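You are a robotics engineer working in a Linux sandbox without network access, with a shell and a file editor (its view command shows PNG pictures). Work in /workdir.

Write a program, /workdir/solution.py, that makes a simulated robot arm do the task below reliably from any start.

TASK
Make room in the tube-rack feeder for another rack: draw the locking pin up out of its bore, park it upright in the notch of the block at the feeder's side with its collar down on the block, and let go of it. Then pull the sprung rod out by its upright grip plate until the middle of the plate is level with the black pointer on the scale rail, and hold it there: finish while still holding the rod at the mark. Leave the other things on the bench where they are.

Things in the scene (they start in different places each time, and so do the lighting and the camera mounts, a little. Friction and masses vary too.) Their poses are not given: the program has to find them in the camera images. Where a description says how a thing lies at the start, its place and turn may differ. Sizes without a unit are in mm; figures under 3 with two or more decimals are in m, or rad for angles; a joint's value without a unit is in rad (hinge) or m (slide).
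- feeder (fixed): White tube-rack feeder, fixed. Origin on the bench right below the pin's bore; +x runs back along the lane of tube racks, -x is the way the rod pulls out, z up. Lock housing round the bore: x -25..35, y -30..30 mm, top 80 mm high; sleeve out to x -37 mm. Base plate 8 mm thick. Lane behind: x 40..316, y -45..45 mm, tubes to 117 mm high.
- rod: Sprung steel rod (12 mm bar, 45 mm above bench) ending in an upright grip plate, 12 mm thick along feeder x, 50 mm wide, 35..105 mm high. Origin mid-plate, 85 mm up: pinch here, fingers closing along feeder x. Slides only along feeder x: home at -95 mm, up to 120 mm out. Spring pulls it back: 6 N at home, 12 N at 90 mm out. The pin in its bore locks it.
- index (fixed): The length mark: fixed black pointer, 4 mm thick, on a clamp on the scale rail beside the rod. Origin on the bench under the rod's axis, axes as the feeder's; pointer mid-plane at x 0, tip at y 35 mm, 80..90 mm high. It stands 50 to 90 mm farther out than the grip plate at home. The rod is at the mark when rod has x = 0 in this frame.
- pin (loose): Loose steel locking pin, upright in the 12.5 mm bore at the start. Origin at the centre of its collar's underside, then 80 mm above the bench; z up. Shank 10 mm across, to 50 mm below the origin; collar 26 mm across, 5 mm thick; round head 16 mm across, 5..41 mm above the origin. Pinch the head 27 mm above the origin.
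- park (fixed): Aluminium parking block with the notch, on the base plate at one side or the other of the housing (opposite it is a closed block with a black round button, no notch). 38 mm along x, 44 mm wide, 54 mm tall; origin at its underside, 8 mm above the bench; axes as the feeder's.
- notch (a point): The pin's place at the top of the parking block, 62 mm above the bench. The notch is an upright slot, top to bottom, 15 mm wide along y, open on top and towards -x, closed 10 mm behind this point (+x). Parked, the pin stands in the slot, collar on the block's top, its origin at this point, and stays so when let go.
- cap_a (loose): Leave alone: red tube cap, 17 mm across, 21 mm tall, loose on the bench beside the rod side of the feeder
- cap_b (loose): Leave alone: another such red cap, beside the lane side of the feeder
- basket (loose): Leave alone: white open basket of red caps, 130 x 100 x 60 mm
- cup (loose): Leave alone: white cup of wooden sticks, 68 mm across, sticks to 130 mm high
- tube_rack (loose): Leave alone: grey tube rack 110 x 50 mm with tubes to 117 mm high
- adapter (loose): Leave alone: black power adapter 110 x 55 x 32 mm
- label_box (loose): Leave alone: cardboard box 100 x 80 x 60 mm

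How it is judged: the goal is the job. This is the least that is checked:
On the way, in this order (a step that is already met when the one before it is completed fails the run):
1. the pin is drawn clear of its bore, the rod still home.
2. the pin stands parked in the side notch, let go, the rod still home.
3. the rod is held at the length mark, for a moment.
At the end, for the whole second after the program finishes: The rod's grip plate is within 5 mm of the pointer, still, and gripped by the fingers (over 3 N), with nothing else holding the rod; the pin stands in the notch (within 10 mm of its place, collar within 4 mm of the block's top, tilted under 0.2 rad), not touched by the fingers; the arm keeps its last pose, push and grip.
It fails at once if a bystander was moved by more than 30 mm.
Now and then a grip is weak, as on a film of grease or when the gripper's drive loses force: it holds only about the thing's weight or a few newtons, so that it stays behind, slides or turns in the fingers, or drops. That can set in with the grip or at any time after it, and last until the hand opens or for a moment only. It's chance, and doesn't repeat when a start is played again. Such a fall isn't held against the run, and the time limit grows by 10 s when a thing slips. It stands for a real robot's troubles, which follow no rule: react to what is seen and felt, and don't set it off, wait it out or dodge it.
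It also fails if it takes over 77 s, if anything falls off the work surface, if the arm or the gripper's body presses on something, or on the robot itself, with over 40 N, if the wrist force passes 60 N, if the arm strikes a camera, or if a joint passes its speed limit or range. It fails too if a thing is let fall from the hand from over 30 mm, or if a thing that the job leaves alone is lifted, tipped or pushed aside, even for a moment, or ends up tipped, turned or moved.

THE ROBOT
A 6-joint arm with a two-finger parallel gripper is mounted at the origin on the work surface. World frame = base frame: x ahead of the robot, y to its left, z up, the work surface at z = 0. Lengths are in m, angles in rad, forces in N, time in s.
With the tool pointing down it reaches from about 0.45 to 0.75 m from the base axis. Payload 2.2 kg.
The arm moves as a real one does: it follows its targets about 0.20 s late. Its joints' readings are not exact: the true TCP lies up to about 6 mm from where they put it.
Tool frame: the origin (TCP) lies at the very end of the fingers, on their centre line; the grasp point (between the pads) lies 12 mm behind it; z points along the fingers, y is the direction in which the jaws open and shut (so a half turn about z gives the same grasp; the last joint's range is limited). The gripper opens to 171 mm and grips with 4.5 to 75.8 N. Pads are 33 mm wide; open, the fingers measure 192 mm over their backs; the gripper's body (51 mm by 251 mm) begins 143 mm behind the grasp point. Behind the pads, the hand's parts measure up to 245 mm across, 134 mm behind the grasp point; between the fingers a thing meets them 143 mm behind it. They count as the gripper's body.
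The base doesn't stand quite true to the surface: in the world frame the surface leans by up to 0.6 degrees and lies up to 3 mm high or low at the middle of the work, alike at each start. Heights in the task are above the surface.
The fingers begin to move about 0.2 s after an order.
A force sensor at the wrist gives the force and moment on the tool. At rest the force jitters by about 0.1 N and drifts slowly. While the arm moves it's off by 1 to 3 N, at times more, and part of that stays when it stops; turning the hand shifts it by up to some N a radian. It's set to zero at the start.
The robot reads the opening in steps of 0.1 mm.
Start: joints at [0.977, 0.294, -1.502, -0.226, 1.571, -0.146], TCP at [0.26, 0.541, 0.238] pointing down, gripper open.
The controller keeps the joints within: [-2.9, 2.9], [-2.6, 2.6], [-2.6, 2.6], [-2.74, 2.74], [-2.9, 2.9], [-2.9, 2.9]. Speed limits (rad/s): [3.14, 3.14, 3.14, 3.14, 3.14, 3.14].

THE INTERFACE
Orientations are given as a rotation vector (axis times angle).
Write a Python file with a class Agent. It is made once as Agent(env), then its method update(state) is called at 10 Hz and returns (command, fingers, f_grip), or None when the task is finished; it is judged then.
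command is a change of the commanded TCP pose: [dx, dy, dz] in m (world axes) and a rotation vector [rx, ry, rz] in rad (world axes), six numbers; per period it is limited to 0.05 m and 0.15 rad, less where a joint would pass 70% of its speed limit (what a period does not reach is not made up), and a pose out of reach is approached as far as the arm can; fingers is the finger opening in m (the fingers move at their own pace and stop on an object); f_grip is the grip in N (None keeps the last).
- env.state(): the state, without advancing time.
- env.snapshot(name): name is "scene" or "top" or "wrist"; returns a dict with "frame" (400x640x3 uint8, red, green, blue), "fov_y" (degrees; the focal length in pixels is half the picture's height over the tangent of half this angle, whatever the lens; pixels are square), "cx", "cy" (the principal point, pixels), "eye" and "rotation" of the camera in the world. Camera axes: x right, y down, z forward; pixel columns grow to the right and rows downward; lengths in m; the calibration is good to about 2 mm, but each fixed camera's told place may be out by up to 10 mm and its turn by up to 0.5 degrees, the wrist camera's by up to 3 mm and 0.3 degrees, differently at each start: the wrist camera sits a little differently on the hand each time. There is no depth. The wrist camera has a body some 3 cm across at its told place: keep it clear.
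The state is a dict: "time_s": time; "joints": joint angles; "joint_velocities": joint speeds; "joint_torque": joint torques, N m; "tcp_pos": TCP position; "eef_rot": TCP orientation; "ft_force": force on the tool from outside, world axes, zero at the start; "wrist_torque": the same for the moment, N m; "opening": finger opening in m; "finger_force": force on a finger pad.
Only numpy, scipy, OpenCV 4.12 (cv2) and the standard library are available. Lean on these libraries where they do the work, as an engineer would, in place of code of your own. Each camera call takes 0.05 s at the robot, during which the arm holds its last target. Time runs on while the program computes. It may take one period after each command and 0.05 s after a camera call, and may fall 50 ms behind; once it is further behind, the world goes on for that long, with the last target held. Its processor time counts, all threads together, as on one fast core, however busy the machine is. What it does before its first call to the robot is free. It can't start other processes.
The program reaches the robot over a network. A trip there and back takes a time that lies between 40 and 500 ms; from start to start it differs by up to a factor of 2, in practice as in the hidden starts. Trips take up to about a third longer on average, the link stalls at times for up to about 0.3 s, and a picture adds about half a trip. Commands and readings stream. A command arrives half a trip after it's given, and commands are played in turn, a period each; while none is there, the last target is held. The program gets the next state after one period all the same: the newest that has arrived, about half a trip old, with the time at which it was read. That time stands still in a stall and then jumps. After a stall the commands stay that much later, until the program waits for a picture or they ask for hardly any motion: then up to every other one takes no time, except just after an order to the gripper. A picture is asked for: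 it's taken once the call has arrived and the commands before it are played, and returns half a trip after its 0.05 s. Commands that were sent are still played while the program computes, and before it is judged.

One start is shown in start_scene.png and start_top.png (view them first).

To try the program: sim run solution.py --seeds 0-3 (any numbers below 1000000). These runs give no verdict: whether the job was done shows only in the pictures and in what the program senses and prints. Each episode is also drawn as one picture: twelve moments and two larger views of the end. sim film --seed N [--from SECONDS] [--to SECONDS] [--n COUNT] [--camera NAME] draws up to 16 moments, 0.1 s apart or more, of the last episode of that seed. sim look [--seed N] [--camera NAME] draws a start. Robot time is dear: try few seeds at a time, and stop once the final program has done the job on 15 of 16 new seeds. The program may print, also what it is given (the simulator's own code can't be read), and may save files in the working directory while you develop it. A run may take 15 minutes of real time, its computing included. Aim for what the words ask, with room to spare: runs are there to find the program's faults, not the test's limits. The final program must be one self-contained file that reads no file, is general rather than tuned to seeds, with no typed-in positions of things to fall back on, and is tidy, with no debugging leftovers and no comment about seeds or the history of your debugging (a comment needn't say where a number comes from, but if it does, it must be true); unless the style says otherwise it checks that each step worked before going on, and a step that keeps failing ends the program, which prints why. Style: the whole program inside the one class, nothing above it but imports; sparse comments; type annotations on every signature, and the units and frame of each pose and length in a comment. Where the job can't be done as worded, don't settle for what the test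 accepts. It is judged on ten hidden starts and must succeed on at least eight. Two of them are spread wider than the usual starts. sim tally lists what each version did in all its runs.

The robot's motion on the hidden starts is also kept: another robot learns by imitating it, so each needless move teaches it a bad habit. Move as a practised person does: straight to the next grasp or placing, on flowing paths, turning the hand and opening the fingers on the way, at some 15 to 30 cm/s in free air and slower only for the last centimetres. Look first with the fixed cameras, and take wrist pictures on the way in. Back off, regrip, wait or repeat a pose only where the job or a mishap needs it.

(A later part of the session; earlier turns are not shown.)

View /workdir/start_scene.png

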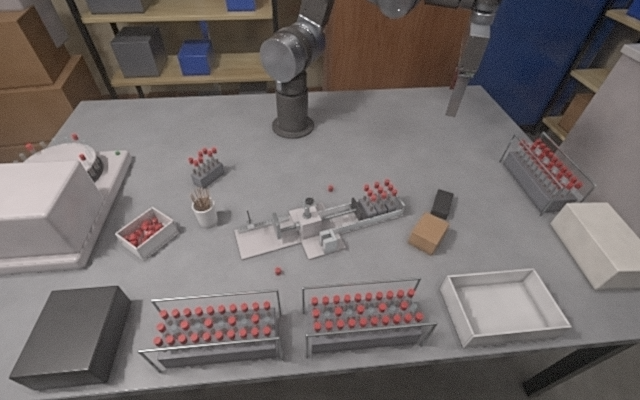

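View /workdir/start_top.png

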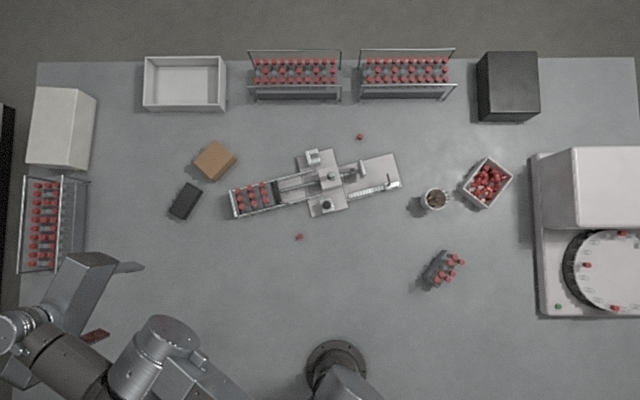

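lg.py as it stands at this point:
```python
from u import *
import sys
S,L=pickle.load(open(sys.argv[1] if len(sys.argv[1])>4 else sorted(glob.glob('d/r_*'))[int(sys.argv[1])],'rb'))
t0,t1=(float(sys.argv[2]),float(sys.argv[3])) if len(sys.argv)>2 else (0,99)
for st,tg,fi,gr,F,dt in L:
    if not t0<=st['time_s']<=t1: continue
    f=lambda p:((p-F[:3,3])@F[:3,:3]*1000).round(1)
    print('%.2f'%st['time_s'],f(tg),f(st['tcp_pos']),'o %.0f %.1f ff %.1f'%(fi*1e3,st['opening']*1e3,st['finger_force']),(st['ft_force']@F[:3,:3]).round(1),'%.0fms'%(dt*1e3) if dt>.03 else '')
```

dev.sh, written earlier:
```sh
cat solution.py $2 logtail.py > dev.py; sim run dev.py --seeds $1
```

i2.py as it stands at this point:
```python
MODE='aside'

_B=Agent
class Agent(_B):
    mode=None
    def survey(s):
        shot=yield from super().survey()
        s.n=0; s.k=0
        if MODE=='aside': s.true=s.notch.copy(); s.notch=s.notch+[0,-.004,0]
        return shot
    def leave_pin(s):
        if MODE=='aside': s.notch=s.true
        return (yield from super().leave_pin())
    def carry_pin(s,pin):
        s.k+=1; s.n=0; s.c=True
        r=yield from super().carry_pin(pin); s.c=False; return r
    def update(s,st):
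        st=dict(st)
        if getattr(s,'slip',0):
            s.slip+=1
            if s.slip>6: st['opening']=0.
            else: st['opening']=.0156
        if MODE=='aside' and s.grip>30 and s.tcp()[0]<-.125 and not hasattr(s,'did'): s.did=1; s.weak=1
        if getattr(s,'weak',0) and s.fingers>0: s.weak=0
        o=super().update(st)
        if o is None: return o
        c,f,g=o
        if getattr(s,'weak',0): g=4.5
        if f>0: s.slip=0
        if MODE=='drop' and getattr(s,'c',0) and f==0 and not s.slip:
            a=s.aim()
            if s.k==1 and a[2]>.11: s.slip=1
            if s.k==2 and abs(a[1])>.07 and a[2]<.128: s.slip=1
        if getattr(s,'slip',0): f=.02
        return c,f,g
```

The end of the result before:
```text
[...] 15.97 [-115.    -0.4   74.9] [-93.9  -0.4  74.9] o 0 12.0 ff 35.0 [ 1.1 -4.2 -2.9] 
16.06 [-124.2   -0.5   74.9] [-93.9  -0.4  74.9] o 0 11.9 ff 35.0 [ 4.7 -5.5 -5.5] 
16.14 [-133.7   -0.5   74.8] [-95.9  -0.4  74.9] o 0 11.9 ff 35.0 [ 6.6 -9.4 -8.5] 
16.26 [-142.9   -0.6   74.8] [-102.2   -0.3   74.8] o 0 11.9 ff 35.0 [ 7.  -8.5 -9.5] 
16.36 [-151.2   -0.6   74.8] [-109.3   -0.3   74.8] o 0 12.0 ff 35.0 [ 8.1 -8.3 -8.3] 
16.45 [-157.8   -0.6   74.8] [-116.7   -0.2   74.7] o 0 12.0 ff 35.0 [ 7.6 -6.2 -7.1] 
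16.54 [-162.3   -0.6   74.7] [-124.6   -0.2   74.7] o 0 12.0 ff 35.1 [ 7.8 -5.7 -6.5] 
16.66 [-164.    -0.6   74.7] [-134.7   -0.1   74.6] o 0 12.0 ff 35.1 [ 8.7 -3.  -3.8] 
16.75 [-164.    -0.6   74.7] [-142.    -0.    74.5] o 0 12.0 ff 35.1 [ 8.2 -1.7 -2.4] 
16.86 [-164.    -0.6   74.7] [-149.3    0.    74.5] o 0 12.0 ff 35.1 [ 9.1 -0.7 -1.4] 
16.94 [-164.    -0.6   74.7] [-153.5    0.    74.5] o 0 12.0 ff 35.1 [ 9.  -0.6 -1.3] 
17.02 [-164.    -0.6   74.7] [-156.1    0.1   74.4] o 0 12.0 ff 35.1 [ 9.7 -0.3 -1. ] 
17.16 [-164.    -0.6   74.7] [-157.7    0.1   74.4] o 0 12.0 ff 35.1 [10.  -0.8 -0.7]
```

```bash
cd /workdir; sed "s/\[0,-.004,0\]/[0,.007,0]/; s/s.tcp()\[0\]<-.125/False/" i2.py > i3.py; sh dev.sh 21 i3.py;  python3 lg.py -1 6 17
```

```text
seed 21: ran (18.2 s, 0.24 s of it while the program computed)
  peaks (forces smoothed over 0.04 s; joint_speed as a share of its limit): {'wrist_N': 20.02, 'joint_speed': 0.27}
  printed:
    7.2 s: the pin is caught on the block; lifting it to try beside
    9.0 s: the pin is caught on the block; lifting it to try beside
    10.9 s: the pin is caught on the block; lifting it to try beside
    15.6 s: the pin is lost from the hand or not seen parked; looking for it
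    16.8 s: stopped: the pin stands neither in its bore nor in the notch
    /workdir/d/r_1799218623_6401.pkl
seed 21 drawn, picture: /workdir/pics/film_14_21.png
1 run
6.01 [ 44.3 -70.1 172.5] [ 10.3 -17.8 180.4] o 0 15.6 ff 12.0 [-1.5  0.9 -0.2] 
6.11 [ 45.  -71.2 162. ] [ 18.8 -31.2 181. ] o 0 15.6 ff 12.0 [-0.4  1.6  0.5] 
6.20 [ 45.  -71.2 148.5] [ 27.2 -44.5 180.5] o 0 15.6 ff 12.0 [ 0.6  1.  -0.5] 
6.28 [ 45.  -71.2 137.6] [ 33.3 -54.1 179.4] o 0 15.6 ff 12.0 [-1.1 -0.2  0.4] 
6.41 [ 45.  -71.2 132.3] [ 40.4 -65.  173. ] o 0 15.6 ff 12.0 [ 0.6 -0.1 -0.3] 
6.51 [ 45.  -71.2 129.8] [ 42.7 -68.1 163.4] o 0 15.6 ff 12.0 [-0.9 -0.6 -0.5] 
6.60 [ 45.  -71.2 127.4] [ 43.8 -70.  153.9] o 0 15.6 ff 12.0 [ 1.  -0.9  0.3] 
6.69 [ 45.  -71.2 125. ] [ 44.1 -70.  143.8] o 0 15.6 ff 12.0 [-1.5 -0.1 -0.5] 
6.82 [ 45.  -71.2 122.5] [ 44.2 -70.1 135. ] o 0 15.6 ff 12.0 [-0.7  0.1 -1.5] 
6.91 [ 45.  -71.2 120.1] [ 44.6 -71.1 132.5] o 0 15.6 ff 12.0 [-0.3 -0.4 -1.2] 
6.97 [ 45.  -71.2 117.6] [ 44.7 -71.5 131. ] o 0 15.6 ff 12.0 [-0.2 -0.2 -0.7] 
7.11 [ 45.  -71.2 115.2] [ 44.9 -72.3 128.3] o 0 15.6 ff 12.0 [-1.1  0.1  3.3] 
7.21 [ 45.  -71.2 117.8] [ 45.2 -73.9 127.9] o 0 15.6 ff 12.0 [-0.8  1.1 10.3] 
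7.31 [ 45.  -71.2 125.8] [ 45.5 -75.5 127.6] o 0 15.6 ff 12.0 [-1.6 -0.3 13.7] 
7.39 [ 45.  -71.2 133.7] [ 45.6 -76.8 127.1] o 0 15.6 ff 12.0 [-1.9 -1.2 17. ] 
7.51 [ 45.  -71.2 136.4] [ 45.7 -77.9 126.8] o 0 15.6 ff 12.0 [-2.  -1.4 19.4] 
7.61 [ 45.  -71.2 136.4] [ 45.6 -77.1 126.9] o 0 15.6 ff 12.0 [-1.9 -1.4 17.1] 
7.70 [ 45.  -71.2 136.4] [ 45.1 -74.1 127.3] o 0 15.6 ff 12.0 [-0.4 -2.   6.5] 
7.81 [ 45.  -71.2 136.4] [ 44.5 -70.1 128.4] o 0 15.6 ff 12.0 [-0.4  0.7 -1.7] 
7.91 [ 45.  -71.2 136.4] [ 44.6 -70.8 133.1] o 0 15.6 ff 12.0 [ 0.  -0.6  0.2] 
8.01 [ 45.  -71.2 136.4] [ 44.8 -71.5 136. ] o 0 15.6 ff 12.0 [-0.6 -0.3 -0.1] 
8.11 [ 45.  -71.2 136.4] [ 44.7 -70.8 135.8] o 0 15.6 ff 12.0 [-0.7 -0.  -1.1] 
8.21 [ 45.  -70.  133.8] [ 44.7 -70.7 135.9] o 0 15.6 ff 12.0 [-0.6 -0.2 -0.8] 
8.31 [ 45.  -69.4 129.6] [ 44.8 -70.9 136.4] o 0 15.6 ff 12.0 [-0.7 -0.3 -0.8] 
8.40 [ 45.  -69.3 127.2] [ 44.8 -71.  136.6] o 0 15.6 ff 12.0 [-0.8 -0.2 -0.6] 
8.49 [ 45.  -69.2 124.8] [ 44.8 -71.  136.7] o 0 15.6 ff 12.0 [-0.9 -0.1 -0.6] 
8.61 [ 45.  -69.2 122.4] [ 44.9 -70.9 135.6] o 0 15.6 ff 12.0 [-0.9 -0.6 -0.6] 
8.71 [ 45.  -69.2 119.9] [ 44.9 -70.  132.8] o 0 15.6 ff 12.0 [-0.5 -0.6 -1.2] 
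8.81 [ 45.  -69.2 117.5] [ 44.9 -69.4 129.6] o 0 15.6 ff 12.0 [-1.2 -0.1 -0.8] 
8.91 [ 45.  -69.2 115.1] [ 44.9 -69.9 127.5] o 0 15.6 ff 12.0 [-1.2 -0.1  3.2] 
9.00 [ 45.  -69.2 117.7] [ 45.1 -71.4 127.3] o 0 15.6 ff 12.0 [-1.5  0.9  9.2] 
9.10 [ 45.  -69.2 125.7] [ 45.3 -73.  127. ] o 0 15.6 ff 12.0 [-2.1  0.3 13.2] 
9.20 [ 45.  -69.2 133.7] [ 45.5 -74.5 126.5] o 0 15.6 ff 12.0 [-1.2 -0.9 16.6] 
9.31 [ 45.  -69.2 136.4] [ 45.6 -75.6 126.1] o 0 15.6 ff 12.0 [-1.9 -1.5 18.9] 
9.41 [ 45.  -69.2 136.4] [ 45.5 -75.  126.2] o 0 15.6 ff 12.0 [-1.7 -2.3 16.6] 
9.52 [ 45.  -69.2 136.4] [ 45.1 -71.  126.6] o 0 15.6 ff 12.0 [-0.3 -2.   3.5] 
9.60 [ 45.  -69.2 136.4] [ 44.6 -67.8 127.4] o 0 15.6 ff 12.0 [-0.6 -0.2 -1.9] 
9.68 [ 45.  -69.2 136.4] [ 44.6 -68.3 131.2] o 0 15.6 ff 12.0 [-0.2 -0.7 -0.2] 
9.81 [ 45.  -69.2 136.4] [ 45.  -69.5 136. ] o 0 15.6 ff 12.0 [-0.5 -0.  -0.4] 
9.83 [ 45.  -69.2 136.4] [ 44.9 -69.3 136. ] o 0 15.6 ff 12.0 [-0.7 -0.3 -0.7] 
9.83 [ 45.  -71.3 134.4] [ 44.9 -69.3 136. ] o 0 15.6 ff 12.0 [-0.7 -0.3 -0.7] 
10.12 [ 45.  -72.9 129.9] [ 44.8 -68.9 136.5] o 0 15.6 ff 12.0 [-0.6 -0.3 -0.4] 
10.19 [ 45.  -73.1 127.5] [ 44.8 -69.  136.6] o 0 15.6 ff 12.0 [-0.8 -0.4 -0.5] 
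10.30 [ 45.  -73.2 125. ] [ 44.8 -69.  136.7] o 0 15.6 ff 12.0 [-0.4 -0.2 -0.8] 
10.41 [ 45.  -73.2 122.6] [ 45.  -69.8 137.3] o 0 15.6 ff 12.0 [-0.3  0.1 -0. ] 
10.49 [ 45.  -73.2 120.2] [ 45.4 -71.2 136.4] o 0 15.6 ff 12.0 [-1.5 -0.1  0. ] 
10.57 [ 45.  -73.2 117.7] [ 45.3 -71.6 132.7] o 0 15.6 ff 12.0 [-0.1 -0.7 -1. ] 
10.70 [ 45.  -73.2 115.3] [ 45.  -72.3 128.3] o 0 15.6 ff 12.0 [-0.8 -0.3 -0.5] 
10.79 [ 45.  -73.2 111.1] [ 45.1 -73.5 127.2] o 0 15.6 ff 12.0 [-0.5 -0.3  0.7] 
10.90 [ 45.  -73.2 113.2] [ 45.2 -74.8 126.3] o 0 15.6 ff 12.0 [-1.2  0.5  7. ] 
11.00 [ 45.  -73.2 119.2] [ 45.2 -76.5 125.9] o 0 15.6 ff 12.0 [-1.7  0.6 10.9] 
11.11 [ 45.  -73.2 128.3] [ 45.2 -78.2 125.3] o 0 15.6 ff 12.0 [-2.  -1.4 14.4] 
11.20 [ 45.  -73.2 134.4] [ 45.3 -79.8 124.6] o 0 15.6 ff 12.0 [-1.7 -2.2 17.7] 
11.31 [ 45.  -73.2 136.4] [ 45.2 -81.  123.9] o 0 15.6 ff 12.0 [-1.8 -3.6 20.1] 
11.40 [ 45.  -73.2 136.4] [ 45.2 -80.6 124. ] o 0 15.6 ff 12.0 [-1.3 -3.7 19.5] 
11.50 [ 45.  -73.2 136.4] [ 45.  -77.2 124.3] o 0 15.6 ff 12.0 [-0.5 -1.2  7.5] 
11.61 [ 45.  -73.2 136.4] [ 44.1 -72.3 125. ] o 0 15.6 ff 12.0 [-0.1  0.6 -1.7] 
11.71 [ 45.  -73.2 136.4] [ 44.2 -72.6 130.6] o 0 15.6 ff 12.0 [-0.4 -0.7 -1.4] 
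11.80 [ 45.  -73.2 136.4] [ 44.6 -73.9 135.4] o 0 15.6 ff 12.0 [-1.1 -0.8  1.1] 
11.89 [ 45.  -73.2 136.4] [ 44.4 -73.3 136. ] o 0 15.6 ff 12.0 [-0.9 -0.2 -0.6] 
11.97 [ 45.  -70.8 134.8] [ 44.4 -72.7 135.6] o 0 15.6 ff 12.0 [-0.8 -0.1 -0.5] 
12.11 [ 45.  -67.8 130.4] [ 44.5 -72.9 136.2] o 0 15.6 ff 12.0 [-0.9 -0.3 -0.2] 
12.21 [ 45.  -67.4 127.9] [ 44.6 -73.1 136.6] o 0 15.6 ff 12.0 [-0.8 -0.3 -0.4] 
12.30 [ 45.  -67.2 125.4] [ 44.7 -72.8 136.8] o 0 15.6 ff 12.0 [-0.8 -0.6 -0.4] 
12.39 [ 45.  -67.2 122.9] [ 44.9 -71.7 136. ] o 0 15.6 ff 12.0 [-0.8 -1.   0.2] 
12.51 [ 45.  -67.2 120.4] [ 44.8 -68.6 131.8] o 0 15.6 ff 12.0 [-1.1  0.1 -0.6] 
12.60 [ 45.  -67.2 118. ] [ 44.7 -67.5 129.3] o 0 15.6 ff 12.0 [-0.9 -0.4 -0.8] 
12.70 [ 45.  -67.2 115.5] [ 45.  -68.  128.3] o 0 15.6 ff 12.0 [-0.4  0.1 -0.1] 
12.81 [ 45.  -67.2 111.6] [ 44.8 -67.5 124.9] o 0 15.6 ff 12.0 [-0.2  0.1 -0.5] 
12.88 [ 45.  -67.2 104. ] [ 44.8 -67.1 122.4] o 0 15.6 ff 12.0 [-1.1 -0.7 -0.5] 
13.01 [ 45.  -67.2  96.1] [ 44.8 -67.2 119.2] o 0 15.6 ff 12.0 [-0.7 -0.1 -0.3] 
13.11 [ 45.  -67.2  88.4] [ 44.8 -67.4 116.6] o 0 15.6 ff 12.0 [-0.5 -0.1  0.2] 
13.20 [ 45.  -67.2  84.3] [ 45.  -67.6 113. ] o 0 15.6 ff 12.0 [-1.1  0.2  1.2] 
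13.28 [ 45.  -67.2  81.8] [ 45.2 -67.1 107.5] o 0 15.6 ff 12.0 [-1.4  2.8  1.3] 
13.39 [ 45.  -67.2  79.4] [ 45.2 -66.4  98.8] o 0 15.6 ff 12.0 [0.3 2.4 1. ] 
13.51 [ 45.  -67.2  77.4] [ 45.2 -69.8  94.6] o 0 15.6 ff 12.0 [-1.5  0.   9.7] 
13.60 [ 45.  -67.2  77.4] [ 45.5 -72.2  93.1] o 0 15.6 ff 12.0 [-2.1 -1.9 14.6] 
13.69 [ 45.  -67.2  77.4] [ 45.6 -71.1  88.9] o 0 15.6 ff 12.0 [-2.2  0.9  4.3] 
13.80 [ 45.  -67.2  77.4] [ 44.5 -65.4  78.7] o 38 15.6 ff 12.0 [-0.7  0.8 -2.3] 
13.90 [ 45.  -67.2  77.4] [ 44.8 -66.3  78. ] o 38 15.6 ff 12.0 [-1.2  1.9  0.6] 
14.01 [ 45.  -67.2  80.1] [ 45.1 -67.   78.3] o 38 15.6 ff 12.0 [-0.9  1.7  0.5] 
14.11 [ 45.  -67.2  88.3] [ 45.2 -67.1  78.3] o 38 15.6 ff 12.0 [-1.1  1.9  0.8] 
14.21 [ 45.  -67.2 101.8] [ 45.  -67.7  78.6] o 38 19.2 ff 0.0 [-0.3 -0.9  0.4] 
14.31 [ 44.8 -67.1 120.1] [ 45.1 -67.6  78.7] o 38 30.4 ff 0.0 [-0.6 -0.1  0.7] 
14.41 [ 40.5 -65.1 136.2] [ 44.4 -65.5  79.1] o 38 37.0 ff 0.0 [-0.9  0.3 -1.9] 
14.51 [ 30.9 -60.7 146.1] [ 44.5 -65.8  87.1] o 38 37.8 ff 0.0 [ 0.3 -0.6 -0.2] 
14.60 [ 14.9 -53.3 149.9] [ 44.7 -66.9  99.7] o 38 38.0 ff 0.0 [ 0.  -0.2 -1.1] 
14.70 [ -5.6 -43.9 150. ] [ 44.2 -67.3 116. ] o 38 38.0 ff 0.0 [-0.6  0.2  0.5] 
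14.79 [-27.6 -33.7 150. ] [ 41.  -66.4 130.6] o 38 38.0 ff 0.0 [0.  0.1 0. ] 
14.90 [-44.8 -25.8 150. ] [ 32.5 -63.7 144.4] o 38 38.0 ff 0.0 [0.8 1.1 1.7] 
15.01 [-57.1 -20.1 150. ] [ 17.  -56.1 150.2] o 38 38.0 ff 0.0 [ 0.6 -1.4  1. ] 
15.11 [-64.5 -16.7 150. ] [ -1.8 -47.4 152. ] o 38 38.0 ff 0.0 [ 0.8 -0.3  0.4] 
15.20 [-67.  -15.6 150. ] [-20.  -39.3 153.1] o 38 38.0 ff 0.0 [-0.5  1.5 -0.1] 
15.31 [-64.9 -14.9 151.4] [-39.1 -31.6 154.4] o 110 38.0 ff 0.0 [ 0.1  0.3 -0.7] 
15.69 [-57.7 -10.6 153.6] [-66.  -17.5 152.1] o 110 38.0 ff 0.0 [-0.5 -1.   0.1] 
15.78 [-45.6  -3.4 157.4] [-66.7 -16.9 151.4] o 110 38.0 ff 0.0 [-0.3 -0.6  0.3] 
15.88 [-28.7   6.8 162.8] [-66.7 -16.2 151.3] o 110 38.0 ff 0.0 [-0.5 -0.8  0.3] 
15.99 [-11.8  16.9 168.1] [-64.2 -14.5 152.2] o 110 42.3 ff 0.0 [-1.4 -0.1 -0.9] 
16.09 [  0.3  24.2 171.9] [-58.1 -10.9 154.3] o 110 53.8 ff 0.0 [-1.5 -0.5  0.2] 
16.19 [  7.5  28.5 174.2] [-47.4  -4.3 157.4] o 110 66.3 ff 0.0 [-0.6 -0.6 -1.9] 
16.29 [ 10.  30. 175.] [-32.6   4.2 162.3] o 110 79.0 ff 0.0 [-0.6 -1.3 -2.1] 
16.39 [ 10.  30. 175.] [-17.   12.9 167.7] o 110 91.8 ff 0.0 [-0.2 -0.8  0.4] 
16.49 [ 10.  30. 175.] [ -4.7  20.3 171.7] o 110 104.4 ff 0.0 [-1.1  0.2 -0.2] 
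16.59 [ 10.2  30.3 174.7] [  3.6  25.9 173.6] o 110 109.3 ff 0.0 [-0.6 -0.2 -0.1]
```

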